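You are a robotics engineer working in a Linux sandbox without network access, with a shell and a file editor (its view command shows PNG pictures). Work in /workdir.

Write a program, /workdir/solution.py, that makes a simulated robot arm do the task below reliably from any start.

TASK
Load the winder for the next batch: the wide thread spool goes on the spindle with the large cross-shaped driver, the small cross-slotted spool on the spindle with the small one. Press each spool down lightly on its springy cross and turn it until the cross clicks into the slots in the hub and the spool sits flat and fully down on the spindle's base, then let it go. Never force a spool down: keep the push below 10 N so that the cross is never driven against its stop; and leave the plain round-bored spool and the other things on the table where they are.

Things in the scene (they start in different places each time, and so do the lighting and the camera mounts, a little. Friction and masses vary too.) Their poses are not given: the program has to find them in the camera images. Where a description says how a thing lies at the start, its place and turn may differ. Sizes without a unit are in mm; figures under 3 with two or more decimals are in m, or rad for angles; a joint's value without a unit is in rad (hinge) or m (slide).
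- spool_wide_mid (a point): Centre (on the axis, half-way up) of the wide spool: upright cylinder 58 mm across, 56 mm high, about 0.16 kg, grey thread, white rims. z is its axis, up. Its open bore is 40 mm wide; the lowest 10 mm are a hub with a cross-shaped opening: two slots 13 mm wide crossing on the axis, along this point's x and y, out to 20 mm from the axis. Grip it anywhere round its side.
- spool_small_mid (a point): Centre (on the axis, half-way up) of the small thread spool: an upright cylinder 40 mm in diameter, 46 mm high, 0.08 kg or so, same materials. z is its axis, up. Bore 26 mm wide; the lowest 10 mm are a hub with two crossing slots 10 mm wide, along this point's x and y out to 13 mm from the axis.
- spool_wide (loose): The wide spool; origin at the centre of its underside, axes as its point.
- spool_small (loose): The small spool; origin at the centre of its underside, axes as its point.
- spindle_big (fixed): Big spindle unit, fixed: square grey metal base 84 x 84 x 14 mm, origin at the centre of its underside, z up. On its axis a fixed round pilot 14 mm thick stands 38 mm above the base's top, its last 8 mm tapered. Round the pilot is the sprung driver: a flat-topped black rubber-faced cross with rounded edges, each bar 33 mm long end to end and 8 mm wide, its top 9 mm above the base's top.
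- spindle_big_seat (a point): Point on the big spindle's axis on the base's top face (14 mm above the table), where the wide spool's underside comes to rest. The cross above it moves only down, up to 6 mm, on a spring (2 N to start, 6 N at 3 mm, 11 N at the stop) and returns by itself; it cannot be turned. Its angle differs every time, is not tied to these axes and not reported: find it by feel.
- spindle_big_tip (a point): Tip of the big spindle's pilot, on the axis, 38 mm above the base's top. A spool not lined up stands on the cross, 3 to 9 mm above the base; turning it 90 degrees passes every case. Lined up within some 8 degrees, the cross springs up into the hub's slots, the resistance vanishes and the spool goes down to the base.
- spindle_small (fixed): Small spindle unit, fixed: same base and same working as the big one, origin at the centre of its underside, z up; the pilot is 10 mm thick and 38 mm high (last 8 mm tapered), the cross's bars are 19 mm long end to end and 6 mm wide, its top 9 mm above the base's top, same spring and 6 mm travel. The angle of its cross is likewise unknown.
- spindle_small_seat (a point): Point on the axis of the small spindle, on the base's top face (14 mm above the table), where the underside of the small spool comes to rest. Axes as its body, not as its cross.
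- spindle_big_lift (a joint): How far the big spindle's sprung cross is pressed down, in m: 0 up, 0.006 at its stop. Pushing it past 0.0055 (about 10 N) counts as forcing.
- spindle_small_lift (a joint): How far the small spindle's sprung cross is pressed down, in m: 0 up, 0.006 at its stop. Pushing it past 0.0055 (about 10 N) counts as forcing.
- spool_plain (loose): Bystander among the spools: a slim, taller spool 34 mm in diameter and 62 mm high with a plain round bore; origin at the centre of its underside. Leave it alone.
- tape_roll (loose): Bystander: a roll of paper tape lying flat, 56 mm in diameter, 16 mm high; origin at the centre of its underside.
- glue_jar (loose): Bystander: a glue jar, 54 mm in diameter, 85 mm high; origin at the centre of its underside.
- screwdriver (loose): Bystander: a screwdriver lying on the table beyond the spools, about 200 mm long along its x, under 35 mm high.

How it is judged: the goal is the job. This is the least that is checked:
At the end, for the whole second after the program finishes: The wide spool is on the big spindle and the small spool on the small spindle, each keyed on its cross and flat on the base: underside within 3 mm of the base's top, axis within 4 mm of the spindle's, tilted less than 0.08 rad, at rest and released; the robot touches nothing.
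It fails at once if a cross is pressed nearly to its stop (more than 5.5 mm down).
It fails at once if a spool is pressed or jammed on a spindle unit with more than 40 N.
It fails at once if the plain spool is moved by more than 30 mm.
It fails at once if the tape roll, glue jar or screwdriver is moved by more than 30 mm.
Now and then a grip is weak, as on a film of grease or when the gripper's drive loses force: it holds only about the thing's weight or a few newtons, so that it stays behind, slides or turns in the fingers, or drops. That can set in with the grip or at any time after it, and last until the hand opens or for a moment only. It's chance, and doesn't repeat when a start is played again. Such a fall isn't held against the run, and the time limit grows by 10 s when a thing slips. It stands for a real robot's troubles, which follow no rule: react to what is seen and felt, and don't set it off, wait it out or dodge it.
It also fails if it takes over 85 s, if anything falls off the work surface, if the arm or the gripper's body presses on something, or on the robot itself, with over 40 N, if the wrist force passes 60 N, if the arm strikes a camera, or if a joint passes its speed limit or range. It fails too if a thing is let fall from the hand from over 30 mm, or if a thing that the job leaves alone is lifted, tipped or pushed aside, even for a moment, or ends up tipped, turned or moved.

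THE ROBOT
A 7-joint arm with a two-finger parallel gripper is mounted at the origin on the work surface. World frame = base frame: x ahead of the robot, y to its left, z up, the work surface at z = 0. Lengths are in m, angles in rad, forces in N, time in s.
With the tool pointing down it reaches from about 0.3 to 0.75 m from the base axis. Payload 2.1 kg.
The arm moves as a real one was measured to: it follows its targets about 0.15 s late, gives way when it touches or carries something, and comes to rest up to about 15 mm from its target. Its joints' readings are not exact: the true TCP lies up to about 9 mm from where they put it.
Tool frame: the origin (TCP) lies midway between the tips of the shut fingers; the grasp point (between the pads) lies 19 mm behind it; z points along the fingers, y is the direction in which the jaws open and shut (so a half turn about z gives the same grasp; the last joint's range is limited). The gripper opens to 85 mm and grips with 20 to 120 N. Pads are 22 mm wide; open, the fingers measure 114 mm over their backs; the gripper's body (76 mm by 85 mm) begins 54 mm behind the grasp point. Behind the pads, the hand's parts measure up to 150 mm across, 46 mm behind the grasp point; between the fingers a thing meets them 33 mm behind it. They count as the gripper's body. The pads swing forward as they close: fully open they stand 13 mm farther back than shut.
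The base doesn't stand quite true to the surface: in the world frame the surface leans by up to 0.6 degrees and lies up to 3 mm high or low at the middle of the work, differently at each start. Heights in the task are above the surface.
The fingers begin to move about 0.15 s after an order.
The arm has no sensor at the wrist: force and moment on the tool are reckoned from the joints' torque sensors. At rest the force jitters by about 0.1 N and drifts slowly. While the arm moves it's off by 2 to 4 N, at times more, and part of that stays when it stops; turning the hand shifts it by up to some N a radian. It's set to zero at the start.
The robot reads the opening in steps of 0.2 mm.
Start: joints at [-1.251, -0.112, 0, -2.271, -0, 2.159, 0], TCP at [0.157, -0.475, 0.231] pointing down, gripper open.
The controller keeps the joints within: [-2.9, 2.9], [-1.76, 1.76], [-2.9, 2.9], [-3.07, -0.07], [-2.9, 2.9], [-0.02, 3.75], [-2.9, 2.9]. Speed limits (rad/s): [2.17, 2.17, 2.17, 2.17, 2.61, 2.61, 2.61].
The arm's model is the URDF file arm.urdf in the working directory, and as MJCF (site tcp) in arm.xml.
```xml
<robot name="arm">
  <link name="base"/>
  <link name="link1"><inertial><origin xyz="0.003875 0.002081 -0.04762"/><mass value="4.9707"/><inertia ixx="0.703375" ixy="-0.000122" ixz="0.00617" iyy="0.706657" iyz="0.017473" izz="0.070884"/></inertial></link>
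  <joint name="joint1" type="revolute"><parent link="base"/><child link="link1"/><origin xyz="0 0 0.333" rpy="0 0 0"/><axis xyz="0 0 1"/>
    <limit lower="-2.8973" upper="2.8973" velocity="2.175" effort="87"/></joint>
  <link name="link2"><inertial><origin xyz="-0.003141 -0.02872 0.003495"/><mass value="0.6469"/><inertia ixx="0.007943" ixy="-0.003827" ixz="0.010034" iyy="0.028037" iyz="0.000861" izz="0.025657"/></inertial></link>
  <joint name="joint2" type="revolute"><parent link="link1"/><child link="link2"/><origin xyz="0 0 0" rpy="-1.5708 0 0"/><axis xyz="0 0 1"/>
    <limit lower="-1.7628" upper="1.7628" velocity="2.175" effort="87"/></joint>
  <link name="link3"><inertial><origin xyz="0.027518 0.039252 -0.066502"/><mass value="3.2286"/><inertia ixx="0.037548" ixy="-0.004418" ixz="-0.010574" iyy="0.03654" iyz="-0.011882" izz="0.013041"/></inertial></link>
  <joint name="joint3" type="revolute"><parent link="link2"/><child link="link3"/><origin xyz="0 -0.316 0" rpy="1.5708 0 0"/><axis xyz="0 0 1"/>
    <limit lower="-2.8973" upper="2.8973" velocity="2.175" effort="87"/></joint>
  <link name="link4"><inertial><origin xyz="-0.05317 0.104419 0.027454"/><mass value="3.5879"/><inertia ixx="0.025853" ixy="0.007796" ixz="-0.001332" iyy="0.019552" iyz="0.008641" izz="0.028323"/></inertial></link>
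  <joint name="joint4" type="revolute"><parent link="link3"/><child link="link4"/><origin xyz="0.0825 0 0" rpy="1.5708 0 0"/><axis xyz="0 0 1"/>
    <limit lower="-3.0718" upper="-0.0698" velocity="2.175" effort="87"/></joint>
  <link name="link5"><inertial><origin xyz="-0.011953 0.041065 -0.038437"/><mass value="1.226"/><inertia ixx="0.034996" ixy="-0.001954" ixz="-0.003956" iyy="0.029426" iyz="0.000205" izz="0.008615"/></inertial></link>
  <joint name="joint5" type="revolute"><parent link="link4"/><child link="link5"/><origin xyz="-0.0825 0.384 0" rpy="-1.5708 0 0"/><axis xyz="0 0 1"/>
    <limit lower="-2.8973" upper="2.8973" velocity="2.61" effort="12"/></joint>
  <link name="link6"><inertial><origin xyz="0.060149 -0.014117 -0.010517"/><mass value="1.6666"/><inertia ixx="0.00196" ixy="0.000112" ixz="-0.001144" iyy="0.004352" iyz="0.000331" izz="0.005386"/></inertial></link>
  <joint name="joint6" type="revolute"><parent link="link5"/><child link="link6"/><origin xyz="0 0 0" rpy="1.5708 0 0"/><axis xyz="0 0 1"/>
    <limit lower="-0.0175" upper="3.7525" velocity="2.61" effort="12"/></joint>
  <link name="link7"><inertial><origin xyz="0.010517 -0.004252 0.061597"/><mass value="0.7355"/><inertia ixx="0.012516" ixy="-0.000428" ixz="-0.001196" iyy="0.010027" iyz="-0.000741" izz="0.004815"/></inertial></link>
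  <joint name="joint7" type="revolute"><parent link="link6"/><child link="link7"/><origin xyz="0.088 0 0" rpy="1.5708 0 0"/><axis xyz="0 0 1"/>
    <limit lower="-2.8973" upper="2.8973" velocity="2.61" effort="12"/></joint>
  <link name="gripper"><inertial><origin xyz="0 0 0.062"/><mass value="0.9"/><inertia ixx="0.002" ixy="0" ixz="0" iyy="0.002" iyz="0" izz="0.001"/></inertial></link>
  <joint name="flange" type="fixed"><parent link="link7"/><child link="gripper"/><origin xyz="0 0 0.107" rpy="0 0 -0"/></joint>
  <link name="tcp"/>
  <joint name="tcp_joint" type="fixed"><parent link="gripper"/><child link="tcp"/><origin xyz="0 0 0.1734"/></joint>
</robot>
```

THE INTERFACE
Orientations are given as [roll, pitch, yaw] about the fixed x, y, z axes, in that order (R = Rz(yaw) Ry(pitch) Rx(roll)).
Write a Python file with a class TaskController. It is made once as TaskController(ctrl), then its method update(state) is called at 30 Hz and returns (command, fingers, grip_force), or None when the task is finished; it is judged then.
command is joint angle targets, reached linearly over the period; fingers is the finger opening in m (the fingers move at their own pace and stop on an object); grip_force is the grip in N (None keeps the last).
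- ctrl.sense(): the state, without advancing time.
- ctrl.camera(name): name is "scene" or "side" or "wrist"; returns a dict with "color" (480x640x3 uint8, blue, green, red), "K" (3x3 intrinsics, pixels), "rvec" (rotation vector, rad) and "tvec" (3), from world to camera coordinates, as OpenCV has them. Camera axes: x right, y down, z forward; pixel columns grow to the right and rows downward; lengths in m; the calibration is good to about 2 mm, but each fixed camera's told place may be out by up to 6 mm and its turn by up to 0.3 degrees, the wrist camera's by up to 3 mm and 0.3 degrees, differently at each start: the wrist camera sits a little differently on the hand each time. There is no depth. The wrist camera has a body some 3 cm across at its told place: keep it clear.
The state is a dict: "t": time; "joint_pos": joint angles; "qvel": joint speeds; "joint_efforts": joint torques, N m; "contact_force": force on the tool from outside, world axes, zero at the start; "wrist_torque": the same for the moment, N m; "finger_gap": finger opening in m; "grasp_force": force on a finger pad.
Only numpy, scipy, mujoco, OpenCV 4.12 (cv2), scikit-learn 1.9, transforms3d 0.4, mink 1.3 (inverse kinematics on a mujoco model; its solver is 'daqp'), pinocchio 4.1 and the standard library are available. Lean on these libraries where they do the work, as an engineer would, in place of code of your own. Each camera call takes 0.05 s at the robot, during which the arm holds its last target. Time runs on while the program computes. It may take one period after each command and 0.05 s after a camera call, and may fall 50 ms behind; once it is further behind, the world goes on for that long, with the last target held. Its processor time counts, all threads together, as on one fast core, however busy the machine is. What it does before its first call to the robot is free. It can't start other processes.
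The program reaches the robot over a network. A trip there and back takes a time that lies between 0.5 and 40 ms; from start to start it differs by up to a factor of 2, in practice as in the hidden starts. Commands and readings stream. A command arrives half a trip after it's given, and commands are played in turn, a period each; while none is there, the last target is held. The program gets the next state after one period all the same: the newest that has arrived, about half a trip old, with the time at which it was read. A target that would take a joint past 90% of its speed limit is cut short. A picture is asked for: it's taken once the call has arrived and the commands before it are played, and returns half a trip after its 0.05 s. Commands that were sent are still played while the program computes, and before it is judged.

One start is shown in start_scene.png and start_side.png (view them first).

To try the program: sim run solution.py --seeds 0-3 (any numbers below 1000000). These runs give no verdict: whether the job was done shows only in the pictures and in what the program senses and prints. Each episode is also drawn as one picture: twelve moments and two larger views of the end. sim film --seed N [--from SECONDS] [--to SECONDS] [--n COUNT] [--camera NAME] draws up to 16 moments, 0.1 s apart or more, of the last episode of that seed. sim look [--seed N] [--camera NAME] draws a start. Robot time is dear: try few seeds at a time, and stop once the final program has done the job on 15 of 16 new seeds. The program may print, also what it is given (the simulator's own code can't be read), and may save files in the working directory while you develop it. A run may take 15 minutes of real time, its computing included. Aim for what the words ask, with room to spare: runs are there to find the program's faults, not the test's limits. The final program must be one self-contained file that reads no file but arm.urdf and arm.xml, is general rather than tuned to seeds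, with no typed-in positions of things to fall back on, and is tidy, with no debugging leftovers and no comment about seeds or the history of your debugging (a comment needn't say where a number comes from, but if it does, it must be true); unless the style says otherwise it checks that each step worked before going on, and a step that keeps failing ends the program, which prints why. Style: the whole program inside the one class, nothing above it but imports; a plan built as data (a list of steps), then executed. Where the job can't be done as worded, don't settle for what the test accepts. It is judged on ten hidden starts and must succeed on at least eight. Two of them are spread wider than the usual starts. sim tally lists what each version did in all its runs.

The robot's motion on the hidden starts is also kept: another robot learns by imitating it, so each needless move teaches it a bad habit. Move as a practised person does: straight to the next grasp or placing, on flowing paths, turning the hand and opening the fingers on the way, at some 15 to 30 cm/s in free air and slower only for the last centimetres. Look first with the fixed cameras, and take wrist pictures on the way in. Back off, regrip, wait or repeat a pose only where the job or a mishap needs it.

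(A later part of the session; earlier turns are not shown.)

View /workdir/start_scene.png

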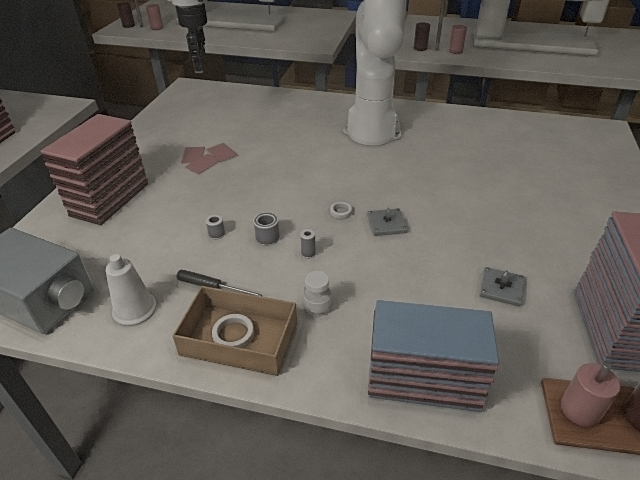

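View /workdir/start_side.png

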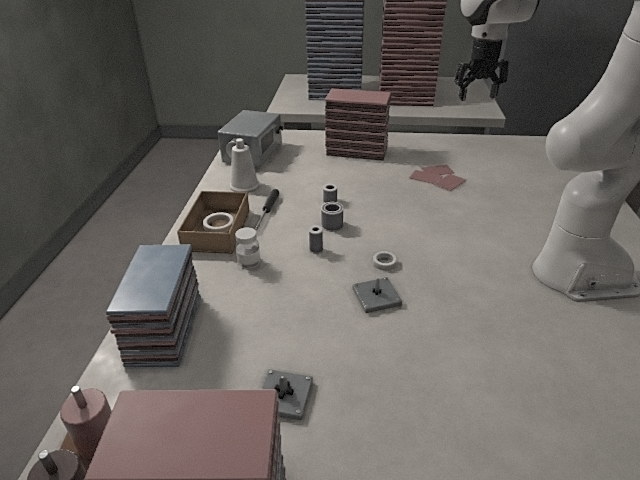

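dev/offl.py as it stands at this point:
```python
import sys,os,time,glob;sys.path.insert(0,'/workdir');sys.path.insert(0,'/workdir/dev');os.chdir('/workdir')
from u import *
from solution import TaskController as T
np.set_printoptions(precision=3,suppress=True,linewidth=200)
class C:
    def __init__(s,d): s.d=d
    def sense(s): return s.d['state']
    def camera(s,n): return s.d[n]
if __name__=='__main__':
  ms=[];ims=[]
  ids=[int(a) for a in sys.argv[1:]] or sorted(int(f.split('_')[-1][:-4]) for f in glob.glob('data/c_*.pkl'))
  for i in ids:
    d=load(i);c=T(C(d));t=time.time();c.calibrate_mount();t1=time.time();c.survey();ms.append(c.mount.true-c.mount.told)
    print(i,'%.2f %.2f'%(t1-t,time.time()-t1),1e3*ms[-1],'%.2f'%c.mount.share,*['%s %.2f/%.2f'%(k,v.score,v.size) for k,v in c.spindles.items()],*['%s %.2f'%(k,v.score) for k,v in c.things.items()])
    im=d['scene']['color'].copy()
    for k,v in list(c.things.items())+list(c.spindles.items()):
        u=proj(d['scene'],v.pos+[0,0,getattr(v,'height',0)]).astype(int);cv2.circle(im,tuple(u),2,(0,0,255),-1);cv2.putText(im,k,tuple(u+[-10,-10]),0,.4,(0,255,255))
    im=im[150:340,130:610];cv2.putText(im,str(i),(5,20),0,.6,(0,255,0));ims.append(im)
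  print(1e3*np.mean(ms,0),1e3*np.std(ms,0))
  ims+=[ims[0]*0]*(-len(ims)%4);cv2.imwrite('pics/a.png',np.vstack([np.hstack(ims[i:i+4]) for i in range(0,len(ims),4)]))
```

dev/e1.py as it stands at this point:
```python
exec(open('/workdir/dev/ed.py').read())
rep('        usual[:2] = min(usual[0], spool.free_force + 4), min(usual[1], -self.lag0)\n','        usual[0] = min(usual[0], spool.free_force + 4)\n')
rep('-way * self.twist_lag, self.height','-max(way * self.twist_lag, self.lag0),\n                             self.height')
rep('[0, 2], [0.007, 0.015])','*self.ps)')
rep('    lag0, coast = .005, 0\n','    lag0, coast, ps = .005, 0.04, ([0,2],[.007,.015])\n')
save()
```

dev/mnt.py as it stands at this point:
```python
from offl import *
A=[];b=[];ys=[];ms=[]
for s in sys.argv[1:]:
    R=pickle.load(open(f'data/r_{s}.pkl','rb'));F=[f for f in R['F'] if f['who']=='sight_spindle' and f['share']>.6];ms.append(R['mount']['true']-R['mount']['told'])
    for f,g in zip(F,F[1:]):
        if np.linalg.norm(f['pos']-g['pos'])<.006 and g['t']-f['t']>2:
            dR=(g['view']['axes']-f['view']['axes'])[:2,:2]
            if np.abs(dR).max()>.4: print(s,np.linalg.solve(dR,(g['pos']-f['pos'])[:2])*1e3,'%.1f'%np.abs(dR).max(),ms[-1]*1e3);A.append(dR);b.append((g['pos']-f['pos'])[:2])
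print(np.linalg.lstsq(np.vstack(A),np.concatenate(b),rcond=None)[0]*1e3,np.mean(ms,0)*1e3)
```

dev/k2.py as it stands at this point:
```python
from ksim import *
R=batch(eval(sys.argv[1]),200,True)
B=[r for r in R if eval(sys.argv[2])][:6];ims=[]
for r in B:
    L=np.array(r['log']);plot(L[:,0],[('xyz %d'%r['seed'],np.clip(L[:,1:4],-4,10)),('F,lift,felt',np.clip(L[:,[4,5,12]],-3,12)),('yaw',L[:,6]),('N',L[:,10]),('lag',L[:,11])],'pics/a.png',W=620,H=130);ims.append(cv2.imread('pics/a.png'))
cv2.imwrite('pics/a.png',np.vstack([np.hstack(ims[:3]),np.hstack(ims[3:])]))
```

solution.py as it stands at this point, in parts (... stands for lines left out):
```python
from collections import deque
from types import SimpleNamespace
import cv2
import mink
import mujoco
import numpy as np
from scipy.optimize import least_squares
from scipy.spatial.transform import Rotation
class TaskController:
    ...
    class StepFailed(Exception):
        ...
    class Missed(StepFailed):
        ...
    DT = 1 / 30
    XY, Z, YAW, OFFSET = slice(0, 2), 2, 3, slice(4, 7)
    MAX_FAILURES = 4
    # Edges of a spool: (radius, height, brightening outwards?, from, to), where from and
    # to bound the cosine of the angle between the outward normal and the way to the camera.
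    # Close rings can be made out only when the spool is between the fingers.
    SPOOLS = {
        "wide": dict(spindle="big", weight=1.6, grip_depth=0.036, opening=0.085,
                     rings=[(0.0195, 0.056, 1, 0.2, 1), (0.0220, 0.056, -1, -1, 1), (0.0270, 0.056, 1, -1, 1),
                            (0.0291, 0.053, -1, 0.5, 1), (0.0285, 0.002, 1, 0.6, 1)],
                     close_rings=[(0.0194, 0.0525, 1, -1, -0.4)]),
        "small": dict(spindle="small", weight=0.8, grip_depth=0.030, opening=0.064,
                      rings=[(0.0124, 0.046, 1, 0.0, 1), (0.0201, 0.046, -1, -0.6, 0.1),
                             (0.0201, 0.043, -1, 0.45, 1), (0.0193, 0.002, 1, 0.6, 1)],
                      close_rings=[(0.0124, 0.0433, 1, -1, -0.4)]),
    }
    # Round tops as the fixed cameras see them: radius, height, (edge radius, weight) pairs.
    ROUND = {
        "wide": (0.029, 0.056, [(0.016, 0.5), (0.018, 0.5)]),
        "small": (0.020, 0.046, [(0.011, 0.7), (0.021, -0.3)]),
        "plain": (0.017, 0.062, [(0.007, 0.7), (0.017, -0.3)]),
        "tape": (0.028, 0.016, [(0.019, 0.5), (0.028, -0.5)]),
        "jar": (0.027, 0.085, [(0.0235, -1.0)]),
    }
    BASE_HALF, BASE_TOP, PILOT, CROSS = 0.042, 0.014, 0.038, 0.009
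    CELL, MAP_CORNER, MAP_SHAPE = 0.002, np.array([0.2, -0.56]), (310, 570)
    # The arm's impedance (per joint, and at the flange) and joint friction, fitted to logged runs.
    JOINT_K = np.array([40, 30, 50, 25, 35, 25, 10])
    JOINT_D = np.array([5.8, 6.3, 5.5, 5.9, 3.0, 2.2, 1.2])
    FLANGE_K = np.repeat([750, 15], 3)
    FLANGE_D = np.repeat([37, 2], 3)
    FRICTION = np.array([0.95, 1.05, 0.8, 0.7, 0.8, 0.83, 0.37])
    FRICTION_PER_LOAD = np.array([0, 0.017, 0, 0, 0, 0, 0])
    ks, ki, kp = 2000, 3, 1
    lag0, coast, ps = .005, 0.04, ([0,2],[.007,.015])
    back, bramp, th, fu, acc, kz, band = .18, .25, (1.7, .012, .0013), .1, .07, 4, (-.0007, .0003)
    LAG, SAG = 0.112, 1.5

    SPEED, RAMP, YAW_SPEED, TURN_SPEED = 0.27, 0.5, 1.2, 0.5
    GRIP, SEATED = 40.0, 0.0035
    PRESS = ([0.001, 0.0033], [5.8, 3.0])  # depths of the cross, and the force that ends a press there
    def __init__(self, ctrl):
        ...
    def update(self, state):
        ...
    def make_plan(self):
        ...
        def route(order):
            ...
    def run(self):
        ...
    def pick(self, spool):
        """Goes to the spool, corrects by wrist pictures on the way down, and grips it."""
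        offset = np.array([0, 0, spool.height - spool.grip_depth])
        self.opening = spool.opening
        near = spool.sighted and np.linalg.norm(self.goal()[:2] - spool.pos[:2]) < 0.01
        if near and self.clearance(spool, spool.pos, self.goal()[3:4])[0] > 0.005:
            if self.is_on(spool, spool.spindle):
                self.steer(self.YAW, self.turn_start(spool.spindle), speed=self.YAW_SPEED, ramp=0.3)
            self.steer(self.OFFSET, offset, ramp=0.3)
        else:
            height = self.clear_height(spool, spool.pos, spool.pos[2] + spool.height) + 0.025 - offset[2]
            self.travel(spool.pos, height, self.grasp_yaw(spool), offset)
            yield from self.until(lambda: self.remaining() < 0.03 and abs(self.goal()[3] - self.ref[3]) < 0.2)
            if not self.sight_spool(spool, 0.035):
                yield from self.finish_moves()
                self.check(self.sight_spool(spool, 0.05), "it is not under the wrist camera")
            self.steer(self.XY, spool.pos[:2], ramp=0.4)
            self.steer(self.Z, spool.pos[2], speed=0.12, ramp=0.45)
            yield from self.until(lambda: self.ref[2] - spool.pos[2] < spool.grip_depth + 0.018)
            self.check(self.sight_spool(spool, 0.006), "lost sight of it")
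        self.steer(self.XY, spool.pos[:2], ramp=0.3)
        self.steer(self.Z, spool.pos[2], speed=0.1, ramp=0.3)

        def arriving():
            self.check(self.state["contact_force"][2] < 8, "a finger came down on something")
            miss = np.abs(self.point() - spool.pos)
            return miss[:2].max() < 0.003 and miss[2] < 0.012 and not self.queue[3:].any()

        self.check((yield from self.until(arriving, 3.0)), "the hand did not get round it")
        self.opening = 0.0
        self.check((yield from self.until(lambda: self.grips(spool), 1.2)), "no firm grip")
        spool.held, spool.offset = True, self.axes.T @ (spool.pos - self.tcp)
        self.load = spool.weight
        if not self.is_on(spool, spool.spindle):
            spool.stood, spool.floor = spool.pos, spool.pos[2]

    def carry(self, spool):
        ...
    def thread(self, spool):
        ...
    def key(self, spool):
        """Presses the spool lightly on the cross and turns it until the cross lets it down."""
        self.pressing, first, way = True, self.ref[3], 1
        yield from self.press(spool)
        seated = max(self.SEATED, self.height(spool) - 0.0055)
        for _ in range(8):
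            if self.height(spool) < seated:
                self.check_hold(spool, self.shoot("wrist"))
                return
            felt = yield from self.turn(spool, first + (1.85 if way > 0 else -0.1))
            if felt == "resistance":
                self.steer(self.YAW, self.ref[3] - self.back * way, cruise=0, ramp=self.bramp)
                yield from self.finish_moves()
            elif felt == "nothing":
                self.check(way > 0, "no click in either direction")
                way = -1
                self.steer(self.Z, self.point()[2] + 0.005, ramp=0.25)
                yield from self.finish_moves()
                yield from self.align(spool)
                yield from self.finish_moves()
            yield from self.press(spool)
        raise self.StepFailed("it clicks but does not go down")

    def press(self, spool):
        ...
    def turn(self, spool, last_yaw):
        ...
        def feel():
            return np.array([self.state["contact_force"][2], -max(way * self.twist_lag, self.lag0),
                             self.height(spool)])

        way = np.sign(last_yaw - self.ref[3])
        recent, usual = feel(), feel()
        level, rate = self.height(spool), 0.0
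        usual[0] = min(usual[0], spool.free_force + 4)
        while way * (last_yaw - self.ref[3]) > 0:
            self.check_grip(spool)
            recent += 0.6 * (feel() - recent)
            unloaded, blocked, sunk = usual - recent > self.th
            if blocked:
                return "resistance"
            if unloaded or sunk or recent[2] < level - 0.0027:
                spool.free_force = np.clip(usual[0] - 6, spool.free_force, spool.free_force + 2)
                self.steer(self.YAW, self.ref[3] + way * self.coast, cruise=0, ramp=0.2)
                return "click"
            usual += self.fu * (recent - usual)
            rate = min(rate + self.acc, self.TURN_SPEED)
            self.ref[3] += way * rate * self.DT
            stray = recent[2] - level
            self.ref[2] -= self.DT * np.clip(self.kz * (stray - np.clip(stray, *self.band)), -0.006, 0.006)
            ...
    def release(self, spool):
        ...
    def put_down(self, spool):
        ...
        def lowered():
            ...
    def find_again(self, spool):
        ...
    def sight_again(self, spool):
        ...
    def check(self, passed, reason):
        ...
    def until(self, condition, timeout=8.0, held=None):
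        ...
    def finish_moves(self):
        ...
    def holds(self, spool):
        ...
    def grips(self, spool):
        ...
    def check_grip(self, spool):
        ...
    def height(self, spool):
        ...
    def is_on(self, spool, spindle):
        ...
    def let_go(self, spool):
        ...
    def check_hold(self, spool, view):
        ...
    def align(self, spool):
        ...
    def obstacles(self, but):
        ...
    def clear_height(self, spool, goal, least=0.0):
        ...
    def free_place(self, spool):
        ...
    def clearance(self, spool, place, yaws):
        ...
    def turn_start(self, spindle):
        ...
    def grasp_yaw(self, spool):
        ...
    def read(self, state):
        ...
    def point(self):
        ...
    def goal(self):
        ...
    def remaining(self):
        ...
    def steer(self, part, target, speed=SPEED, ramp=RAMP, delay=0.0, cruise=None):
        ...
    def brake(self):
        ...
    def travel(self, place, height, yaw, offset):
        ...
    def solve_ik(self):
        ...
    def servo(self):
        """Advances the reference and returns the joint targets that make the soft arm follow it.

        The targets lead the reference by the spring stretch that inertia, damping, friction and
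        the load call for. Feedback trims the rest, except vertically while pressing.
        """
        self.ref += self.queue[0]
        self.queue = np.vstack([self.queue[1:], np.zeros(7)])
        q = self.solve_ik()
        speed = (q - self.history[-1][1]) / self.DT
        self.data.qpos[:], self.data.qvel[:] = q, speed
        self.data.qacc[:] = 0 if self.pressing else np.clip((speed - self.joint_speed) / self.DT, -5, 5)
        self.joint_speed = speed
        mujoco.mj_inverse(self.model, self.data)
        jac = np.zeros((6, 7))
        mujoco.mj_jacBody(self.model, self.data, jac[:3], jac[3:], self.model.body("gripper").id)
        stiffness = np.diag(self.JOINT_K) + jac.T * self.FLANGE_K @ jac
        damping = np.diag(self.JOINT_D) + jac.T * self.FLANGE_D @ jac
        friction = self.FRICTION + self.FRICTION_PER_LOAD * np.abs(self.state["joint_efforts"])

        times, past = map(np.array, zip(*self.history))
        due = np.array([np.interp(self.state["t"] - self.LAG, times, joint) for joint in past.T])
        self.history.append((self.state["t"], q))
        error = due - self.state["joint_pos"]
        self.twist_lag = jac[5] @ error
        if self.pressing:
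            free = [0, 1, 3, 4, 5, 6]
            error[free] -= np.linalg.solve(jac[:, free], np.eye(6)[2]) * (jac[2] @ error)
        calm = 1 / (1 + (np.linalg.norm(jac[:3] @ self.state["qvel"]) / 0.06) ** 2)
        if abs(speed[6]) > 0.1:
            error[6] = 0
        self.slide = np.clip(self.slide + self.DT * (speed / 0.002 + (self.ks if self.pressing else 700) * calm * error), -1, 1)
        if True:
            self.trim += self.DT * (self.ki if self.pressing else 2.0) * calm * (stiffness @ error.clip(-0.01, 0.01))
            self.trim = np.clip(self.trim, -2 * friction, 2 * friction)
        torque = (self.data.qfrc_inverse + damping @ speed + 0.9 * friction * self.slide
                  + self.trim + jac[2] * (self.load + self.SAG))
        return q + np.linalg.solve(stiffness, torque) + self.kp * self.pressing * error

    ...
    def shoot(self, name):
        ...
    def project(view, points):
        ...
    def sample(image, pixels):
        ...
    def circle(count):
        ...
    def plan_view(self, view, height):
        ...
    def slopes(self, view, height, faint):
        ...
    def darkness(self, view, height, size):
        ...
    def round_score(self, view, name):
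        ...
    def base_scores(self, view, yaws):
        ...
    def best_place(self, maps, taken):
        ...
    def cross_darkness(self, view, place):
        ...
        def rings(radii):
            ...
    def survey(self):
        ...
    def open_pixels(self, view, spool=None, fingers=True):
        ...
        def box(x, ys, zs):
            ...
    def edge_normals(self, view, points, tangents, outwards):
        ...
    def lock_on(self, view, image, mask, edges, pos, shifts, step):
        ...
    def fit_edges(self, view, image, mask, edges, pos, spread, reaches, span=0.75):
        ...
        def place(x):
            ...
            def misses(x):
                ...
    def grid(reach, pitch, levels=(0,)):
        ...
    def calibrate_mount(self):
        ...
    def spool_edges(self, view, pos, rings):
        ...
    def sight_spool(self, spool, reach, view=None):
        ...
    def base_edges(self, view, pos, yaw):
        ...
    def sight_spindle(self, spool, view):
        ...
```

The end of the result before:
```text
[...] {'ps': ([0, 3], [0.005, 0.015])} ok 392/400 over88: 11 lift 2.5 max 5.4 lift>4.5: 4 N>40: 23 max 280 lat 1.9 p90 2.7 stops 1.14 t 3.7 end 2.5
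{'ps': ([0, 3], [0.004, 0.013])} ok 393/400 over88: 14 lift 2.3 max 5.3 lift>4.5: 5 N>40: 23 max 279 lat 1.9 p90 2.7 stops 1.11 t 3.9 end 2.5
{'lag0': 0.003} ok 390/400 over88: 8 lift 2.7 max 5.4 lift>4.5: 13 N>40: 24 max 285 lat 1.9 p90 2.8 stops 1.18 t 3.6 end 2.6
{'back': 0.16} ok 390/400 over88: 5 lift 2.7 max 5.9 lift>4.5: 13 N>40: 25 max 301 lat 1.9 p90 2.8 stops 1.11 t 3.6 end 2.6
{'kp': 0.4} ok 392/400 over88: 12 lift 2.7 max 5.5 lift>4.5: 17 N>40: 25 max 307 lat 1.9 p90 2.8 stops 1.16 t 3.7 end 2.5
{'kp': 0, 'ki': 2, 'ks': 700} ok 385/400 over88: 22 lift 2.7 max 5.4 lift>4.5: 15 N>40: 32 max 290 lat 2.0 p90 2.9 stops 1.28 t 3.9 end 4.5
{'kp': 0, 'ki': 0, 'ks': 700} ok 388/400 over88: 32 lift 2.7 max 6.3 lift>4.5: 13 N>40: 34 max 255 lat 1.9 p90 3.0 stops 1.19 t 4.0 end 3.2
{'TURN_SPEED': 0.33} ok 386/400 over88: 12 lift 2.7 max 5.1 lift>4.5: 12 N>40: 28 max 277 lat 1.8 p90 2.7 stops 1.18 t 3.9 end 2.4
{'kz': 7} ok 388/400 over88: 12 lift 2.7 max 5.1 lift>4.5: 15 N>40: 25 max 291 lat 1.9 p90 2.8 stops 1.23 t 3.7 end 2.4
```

```bash
cd /workdir; cat > dev/e1.py <<'EOF'
exec(open('/workdir/dev/ed.py').read())
rep('    ks, ki, kp = 2000, 3, 1\n','')
between('    lag0, coast','    LAG, SAG','')
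rep('self.back * way, cruise=0, ramp=self.bramp','0.15 * way, cruise=0, ramp=0.25')
rep('> self.th','> [1.9, 0.006, 0.001]');rep('self.fu','0.1');rep('self.acc','0.025');rep('self.kz','5');rep('*self.band','-0.0007, 0.0003')
rep('self.lag0),\n                             self.height','0.004), self.height');rep('*self.ps','[0, 3], [0.005, 0.015]');rep('way * self.coast','0.04 * way')
rep('1.2, 0.5\n','1.2, 0.4\n')
between('        self.slide = np.clip(','        torque = (','''        slide_gain, trim_gain, boost = (2000, 3.0, 0.5) if self.pressing else (700, 2.0, 0.0)
        self.slide = np.clip(self.slide + self.DT * (speed / 0.002 + slide_gain * calm * error), -1, 1)
        self.trim += self.DT * trim_gain * calm * (stiffness @ error.clip(-0.01, 0.01))
        self.trim = np.clip(self.trim, -2 * friction, 2 * friction)
''')
rep(' + self.kp * self.pressing * error',' + boost * error')
rep('''Feedback trims the rest, except vertically while pressing.
''','''Feedback trims the rest; while pressing it leaves the height alone and
        holds the spool the more firmly on the spindle's axis.
''')
save()
EOF
python dev/e1.py; cd dev; cat > ih2.py <<'EOF'
from offl import *
from types import SimpleNamespace as NS
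def held(c,sp,v,rings,lat):
    mask=c.open_pixels(v,fingers=False);edges=c.spool_edges(v,sp.pos,rings)
    sh=np.array([(x,y,z) for x in np.arange(-3,4)*1e-3 for y in(-.001,0,.001) for z in np.arange(-.012,.025,.0015)])@v.axes.T
    pos,sc=c.lock_on(v,v.grey,mask,edges[:,::2],sp.pos,sh,1.5)
    pos,lean,share=c.fit_edges(v,v.grey,mask,c.spool_edges(v,pos,rings),pos,np.array([lat,lat,.005,.02,.02,1e-5]),(4,2))
    return pos,share
D=[]
for s in range(7,23):
    R=pickle.load(open(f'data/r_{s}.pkl','rb'));c=T(C(load(s)));c.calibrate_mount();L=R['L']
    for f in R['F']:
        l=[l for l in L if l['t']<f['t']-.01]
        if f['who']!='sight_spool' or l[-1]['step'] not in('carry','thread','key') and not(l[-1]['step']=='pick' and l[-1]['opening']==0): continue
        c.ctrl=C({'wrist':R['shots'][f['k']][1],'state':R['shots'][f['k']][2]});v=c.shoot('wrist');D.append((s,l[-1]['loc']['name'],v,l[-1]['ref'][4:]*[1,0,1],v.axes.T@(f['pos']-v.tcp),f['k']))
def ev(name,rings,lat):
    print(name,lat);last=None
    for s,n,v,off,old,k in D:
        if n!=name: continue
        if s!=last: print('\n ',s,end=' ');last=s
        p,sh=held(c,NS(pos=v.tcp+v.axes@off),v,rings,lat);o=1e3*v.axes.T@(p-v.tcp);print('%.1f/%.1f/%.1f(%.1f)%.2f'%(*o,1e3*old[2],sh),end='  ')
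    print()
if __name__=='__main__':
    r=T.SPOOLS['small'];ev('small',r['rings']+r['close_rings'],.002);ev('small',r['rings'],.002);r=T.SPOOLS['wide'];ev('wide',r['rings']+r['close_rings'],.002)
    S=[d for d in D if d[1]=='small' and d[0] in(16,21,22,20)];ims=[cv2.resize(np.uint8(np.clip(d[2].grey[200:440,200:440]*1.3,0,255)),(360,360)) for d in S]
    for i,d in zip(ims,S): cv2.putText(i,str(d[0]),(5,20),0,.7,255)
    ims+=[ims[0]*0]*(-len(ims)%5);cv2.imwrite('pics/a.png',np.vstack([np.hstack(ims[i:i+5]) for i in range(0,len(ims),5)]))
EOF
python ih2.py
```

View /workdir/pics/a.png

```text
small 0.002

  7 -1.1/0.1/15.9(15.3)0.81  -1.3/0.4/15.5(15.2)0.85  -1.0/0.2/15.7(15.3)0.82  -1.1/0.1/15.8(15.4)0.87  -0.9/0.2/15.9(15.5)0.86  
  8 -1.2/0.2/15.7(15.2)0.80  -1.3/0.5/15.5(15.1)0.82  -1.2/0.3/15.7(15.2)0.85  -1.2/0.6/15.5(15.1)0.80  -1.1/0.4/15.6(15.2)0.88  
  9 -2.3/0.2/14.6(14.3)0.87  -2.2/0.2/14.6(14.2)0.86  -2.2/0.2/14.5(14.2)0.82  -2.1/0.2/14.7(14.7)0.87  -1.9/0.0/15.2(14.6)0.86  
  10 -0.3/0.2/16.7(16.2)0.85  -0.4/0.3/16.3(15.8)0.84  -0.4/0.2/16.2(15.8)0.83  -0.4/0.3/16.3(15.8)0.83  -0.3/0.2/16.4(16.0)0.85  
  11 -2.0/0.2/14.9(14.5)0.85  -1.8/0.4/15.0(14.5)0.84  -1.8/0.3/15.0(14.5)0.87  -1.7/0.3/15.1(14.6)0.86  -1.8/0.3/14.8(14.3)0.86  
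  12 -0.2/0.2/16.1(15.6)0.85  -0.3/0.1/15.7(15.3)0.84  -0.2/0.1/15.8(15.4)0.81  -0.1/0.1/15.9(15.4)0.86  0.2/0.0/16.0(15.6)0.84  
  13 -1.2/0.5/16.3(15.9)0.88  -1.3/0.6/16.0(15.7)0.85  -1.1/0.4/16.3(15.8)0.87  -1.1/0.3/16.2(15.9)0.87  -0.8/0.2/16.5(16.0)0.83  
  14 0.9/0.3/15.6(15.2)0.83  0.4/0.3/15.2(14.8)0.80  0.9/0.4/15.6(15.1)0.85  1.0/0.4/15.6(15.1)0.81  1.2/0.4/15.8(15.2)0.82  
  15 -2.6/0.1/13.8(13.7)0.81  -3.0/0.0/13.4(13.3)0.84  -2.9/0.0/13.4(13.4)0.81  -2.8/-0.0/13.5(13.4)0.78  -2.6/-0.1/13.6(13.7)0.80  
  16 1.1/0.2/16.2(16.3)0.86  0.8/0.2/15.9(16.0)0.84  0.9/0.1/15.9(15.9)0.84  1.0/0.2/16.0(16.0)0.84  -0.8/-1.0/12.1(20.7)0.49  -1.2/-1.0/20.1(21.3)0.32  
  17 -1.5/-0.0/16.5(16.6)0.87  -1.3/0.1/16.9(16.9)0.82  -1.2/0.1/16.9(16.9)0.87  -1.2/0.1/16.9(16.9)0.84  -1.1/0.0/17.0(17.0)0.87  
  18 -1.5/0.1/14.5(14.5)0.84  0.6/0.1/15.0(15.0)0.86  0.6/0.2/15.2(15.2)0.86  0.6/0.1/15.1(15.2)0.85  0.7/0.1/15.2(15.2)0.86  0.4/0.3/15.9(16.0)0.86  0.4/0.2/16.0(16.1)0.85  
  19 -1.1/0.1/15.6(15.7)0.83  -1.3/-0.1/15.4(15.5)0.80  -1.1/0.1/15.5(15.5)0.77  -1.0/0.2/15.4(15.4)0.83  -0.8/0.1/15.9(15.9)0.78  
  20 -0.8/0.1/16.4(16.4)0.89  -0.9/0.1/16.3(16.3)0.84  -0.8/0.1/16.3(16.3)0.85  -0.8/0.2/16.2(16.2)0.86  -0.9/0.1/15.9(15.8)0.86  
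  21 -3.3/0.9/8.8(8.7)0.74  -0.1/0.5/15.7(9.1)0.81  1.8/0.4/23.6(16.8)0.77  -1.0/1.4/15.6(22.9)0.75  -0.1/0.1/16.3(16.2)0.81  -0.8/0.4/15.6(15.6)0.77  -0.3/0.4/15.9(15.9)0.80  -0.1/0.4/16.1(15.9)0.81  0.3/0.3/16.6(16.4)0.85  
  22 -1.4/0.1/17.2(17.2)0.82  -1.9/0.1/17.0(10.6)0.76  -0.2/0.1/16.4(16.4)0.87  -0.3/0.2/16.3(16.4)0.84  -0.2/0.2/16.3(16.3)0.82  -0.2/0.1/16.4(16.3)0.83  -0.2/-0.0/16.7(16.6)0.86  
small 0.002

  7 0.2/-0.4/20.2(15.3)0.78  -1.1/0.3/16.1(15.2)0.82  -0.7/0.1/16.8(15.3)0.82  0.0/-0.1/19.3(15.4)0.79  0.2/0.0/19.1(15.5)0.76  
  8 -0.7/-0.1/17.8(15.2)0.79  -0.0/0.2/19.6(15.1)0.79  -0.9/0.1/17.2(15.2)0.81  -0.8/-0.0/17.4(15.1)0.82  -0.7/0.4/16.9(15.2)0.86  
  9 -1.6/-0.0/17.1(14.3)0.86  -1.3/-0.1/17.6(14.2)0.83  -1.4/-0.1/16.9(14.2)0.82  -1.7/0.1/16.2(14.7)0.83  -1.4/-0.0/16.9(14.6)0.83  
  10 1.1/-0.4/21.5(16.2)0.85  1.2/-0.4/21.6(15.8)0.87  0.1/0.1/18.1(15.8)0.79  1.1/-0.2/21.4(15.8)0.88  -0.1/0.1/17.1(16.0)0.82  
  11 -0.9/-0.2/18.1(14.5)0.82  -1.3/-0.1/17.1(14.5)0.82  -1.1/-0.1/17.4(14.5)0.87  -1.1/-0.0/17.2(14.6)0.84  -0.7/-0.3/18.8(14.3)0.82  
  12 0.1/0.1/16.9(15.6)0.75  0.6/-0.2/18.7(15.3)0.86  0.5/-0.0/18.0(15.4)0.82  0.6/-0.0/18.1(15.4)0.85  0.5/-0.0/17.1(15.6)0.79  
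  13 -1.3/0.5/16.0(15.9)0.80  -1.4/0.6/15.6(15.7)0.80  -0.8/0.2/17.3(15.8)0.80  -0.9/0.2/16.7(15.9)0.82  -0.9/0.1/16.4(16.0)0.77  
  14 2.0/-0.0/19.0(15.2)0.76  0.8/0.1/16.2(14.8)0.75  1.2/0.2/16.6(15.1)0.82  1.1/0.3/15.9(15.1)0.79  1.3/0.4/16.3(15.2)0.82  
  15 -2.5/0.0/14.5(13.7)0.79  -2.4/-0.0/15.3(13.3)0.77  -1.7/-0.3/17.1(13.4)0.79  -2.0/-0.2/16.2(13.4)0.78  -1.9/-0.4/16.0(13.7)0.82  
  16 1.2/0.2/16.8(16.3)0.84  1.2/-0.2/17.2(16.0)0.81  1.4/0.0/17.1(15.9)0.79  1.3/0.1/16.8(16.0)0.79  -0.1/-1.6/15.0(20.7)0.58  -4.5/-0.9/12.1(21.3)0.18  
  17 -0.5/-0.4/20.1(16.6)0.86  -0.5/-0.2/19.6(16.9)0.78  -1.1/-0.0/17.5(16.9)0.82  -0.7/-0.2/18.8(16.9)0.85  -0.7/-0.2/18.4(17.0)0.82  
  18 -0.6/-0.1/17.3(14.5)0.82  1.3/-0.2/17.1(15.0)0.83  1.1/-0.1/16.9(15.2)0.82  1.1/-0.1/16.7(15.2)0.82  1.2/-0.2/17.1(15.2)0.81  1.0/0.2/17.9(16.0)0.83  1.6/-0.2/19.5(16.1)0.82  
  19 -0.1/-0.0/18.7(15.7)0.79  0.2/-0.5/20.1(15.5)0.79  -0.3/-0.2/18.2(15.5)0.74  -0.2/-0.1/18.2(15.4)0.79  -0.2/-0.0/17.5(15.9)0.80  
  20 -0.2/-0.1/18.5(16.4)0.86  -0.4/-0.0/17.9(16.3)0.78  -0.3/-0.1/17.9(16.3)0.81  -0.4/-0.1/17.8(16.2)0.84  -0.3/-0.1/18.0(15.8)0.79  
  21 -1.8/0.5/14.1(8.7)0.79  -0.1/0.4/15.6(9.1)0.77  1.4/0.4/22.4(16.8)0.77  1.4/0.8/24.4(22.9)0.76  0.4/0.0/18.1(16.2)0.83  -0.1/0.3/18.0(15.6)0.77  0.3/0.3/17.8(15.9)0.79  0.2/0.3/17.2(15.9)0.79  0.4/0.2/16.9(16.4)0.77  
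  22 -0.8/-0.2/19.6(17.2)0.83  -0.6/-0.3/21.3(10.6)0.76  -0.2/0.1/16.4(16.4)0.83  0.1/0.1/17.3(16.4)0.82  0.5/-0.0/18.5(16.3)0.79  0.3/-0.1/17.8(16.3)0.78  -0.2/-0.0/16.8(16.6)0.82  
wide 0.002

  7 -2.2/-0.2/20.2(20.2)0.90  -2.5/-0.0/20.0(20.0)0.87  -2.3/-0.0/20.1(20.2)0.86  -2.2/-0.1/20.2(20.2)0.86  0.4/-0.1/20.1(20.2)0.89  0.3/-0.3/20.2(20.2)0.91  
  8 -2.3/0.0/19.6(19.6)0.87  -2.4/0.1/19.5(19.6)0.84  -2.2/0.1/19.6(19.6)0.86  -2.2/0.1/19.7(19.7)0.87  -2.1/0.1/19.6(19.6)0.85  
  9 -2.2/0.3/19.8(19.8)0.83  -2.1/0.3/20.0(19.9)0.84  -2.1/0.2/20.0(20.0)0.87  -2.1/0.3/19.9(19.9)0.90  -2.5/-0.1/21.7(21.7)0.87  -2.6/-0.1/21.9(21.9)0.92  
  10 -1.7/0.5/20.7(20.7)0.85  -1.6/0.6/20.7(20.7)0.82  -1.5/0.5/20.8(20.8)0.83  -1.6/0.6/20.7(20.7)0.85  -1.4/0.5/20.7(20.7)0.87  
  11 -1.6/0.3/18.7(18.7)0.87  -1.5/0.5/18.6(18.6)0.88  -1.5/0.4/18.7(18.6)0.86  -1.4/0.4/18.7(18.6)0.89  -1.2/0.3/18.7(18.7)0.90  
  12 -1.9/0.1/20.7(20.7)0.90  -1.8/0.4/20.7(20.7)0.84  -1.7/0.3/20.8(20.8)0.82  -1.7/0.4/20.8(20.8)0.85  -1.7/0.3/20.8(20.8)0.91  
  13 -0.8/0.2/20.7(20.7)0.91  -0.8/0.5/20.6(20.6)0.91  -0.7/0.3/20.8(20.8)0.86  -0.8/0.4/20.7(20.7)0.89  -0.6/0.3/20.8(20.8)0.92  
  14 0.4/0.8/20.3(20.2)0.82  0.3/1.1/20.1(19.9)0.83  0.5/1.1/20.1(20.0)0.87  0.6/0.9/20.3(20.2)0.84  0.7/0.7/20.5(20.4)0.84  
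  15 -2.0/-0.1/18.9(18.8)0.85  -2.1/0.2/18.8(18.9)0.82  -2.0/0.1/18.9(18.9)0.82  -1.9/0.1/19.0(19.0)0.84  -1.5/-0.2/19.1(19.1)0.88  
  17 -1.3/0.1/20.3(20.3)0.89  -1.3/0.2/20.3(20.3)0.85  -1.3/0.0/20.4(20.4)0.85  -1.3/0.0/20.4(20.5)0.83  -1.3/-0.4/21.2(21.3)0.86  -1.2/-0.3/21.3(21.2)0.87  
  18 -1.3/0.1/20.3(20.3)0.83  -1.3/0.1/20.2(20.3)0.82  -1.2/0.0/20.3(20.3)0.86  -1.2/0.1/20.2(20.2)0.86  -1.2/-0.1/20.4(20.2)0.86  
  19 -1.2/0.2/18.9(18.8)0.88  -1.3/-0.1/18.9(18.9)0.81  -1.2/0.1/18.9(18.9)0.80  -1.2/0.0/18.9(18.9)0.84  -0.9/0.1/19.0(19.0)0.85  
  20 -0.4/0.5/19.9(19.9)0.87  -0.3/0.6/19.9(19.9)0.86  -0.3/0.6/19.8(19.8)0.90  -0.3/0.5/20.0(19.9)0.89  -0.5/0.3/20.1(20.1)0.84  
  21 -0.9/0.9/20.0(20.0)0.85  -1.3/1.0/19.7(19.7)0.84  -1.0/0.9/19.9(19.9)0.85  -1.1/0.8/20.0(20.0)0.82  -0.9/0.7/20.0(20.0)0.88  
  22 -1.2/0.6/21.0(21.0)0.90  -1.1/0.9/21.0(20.9)0.85  -1.1/0.8/21.0(20.9)0.87  -1.0/0.9/21.0(21.0)0.85  -0.8/0.7/21.1(21.0)0.92
```

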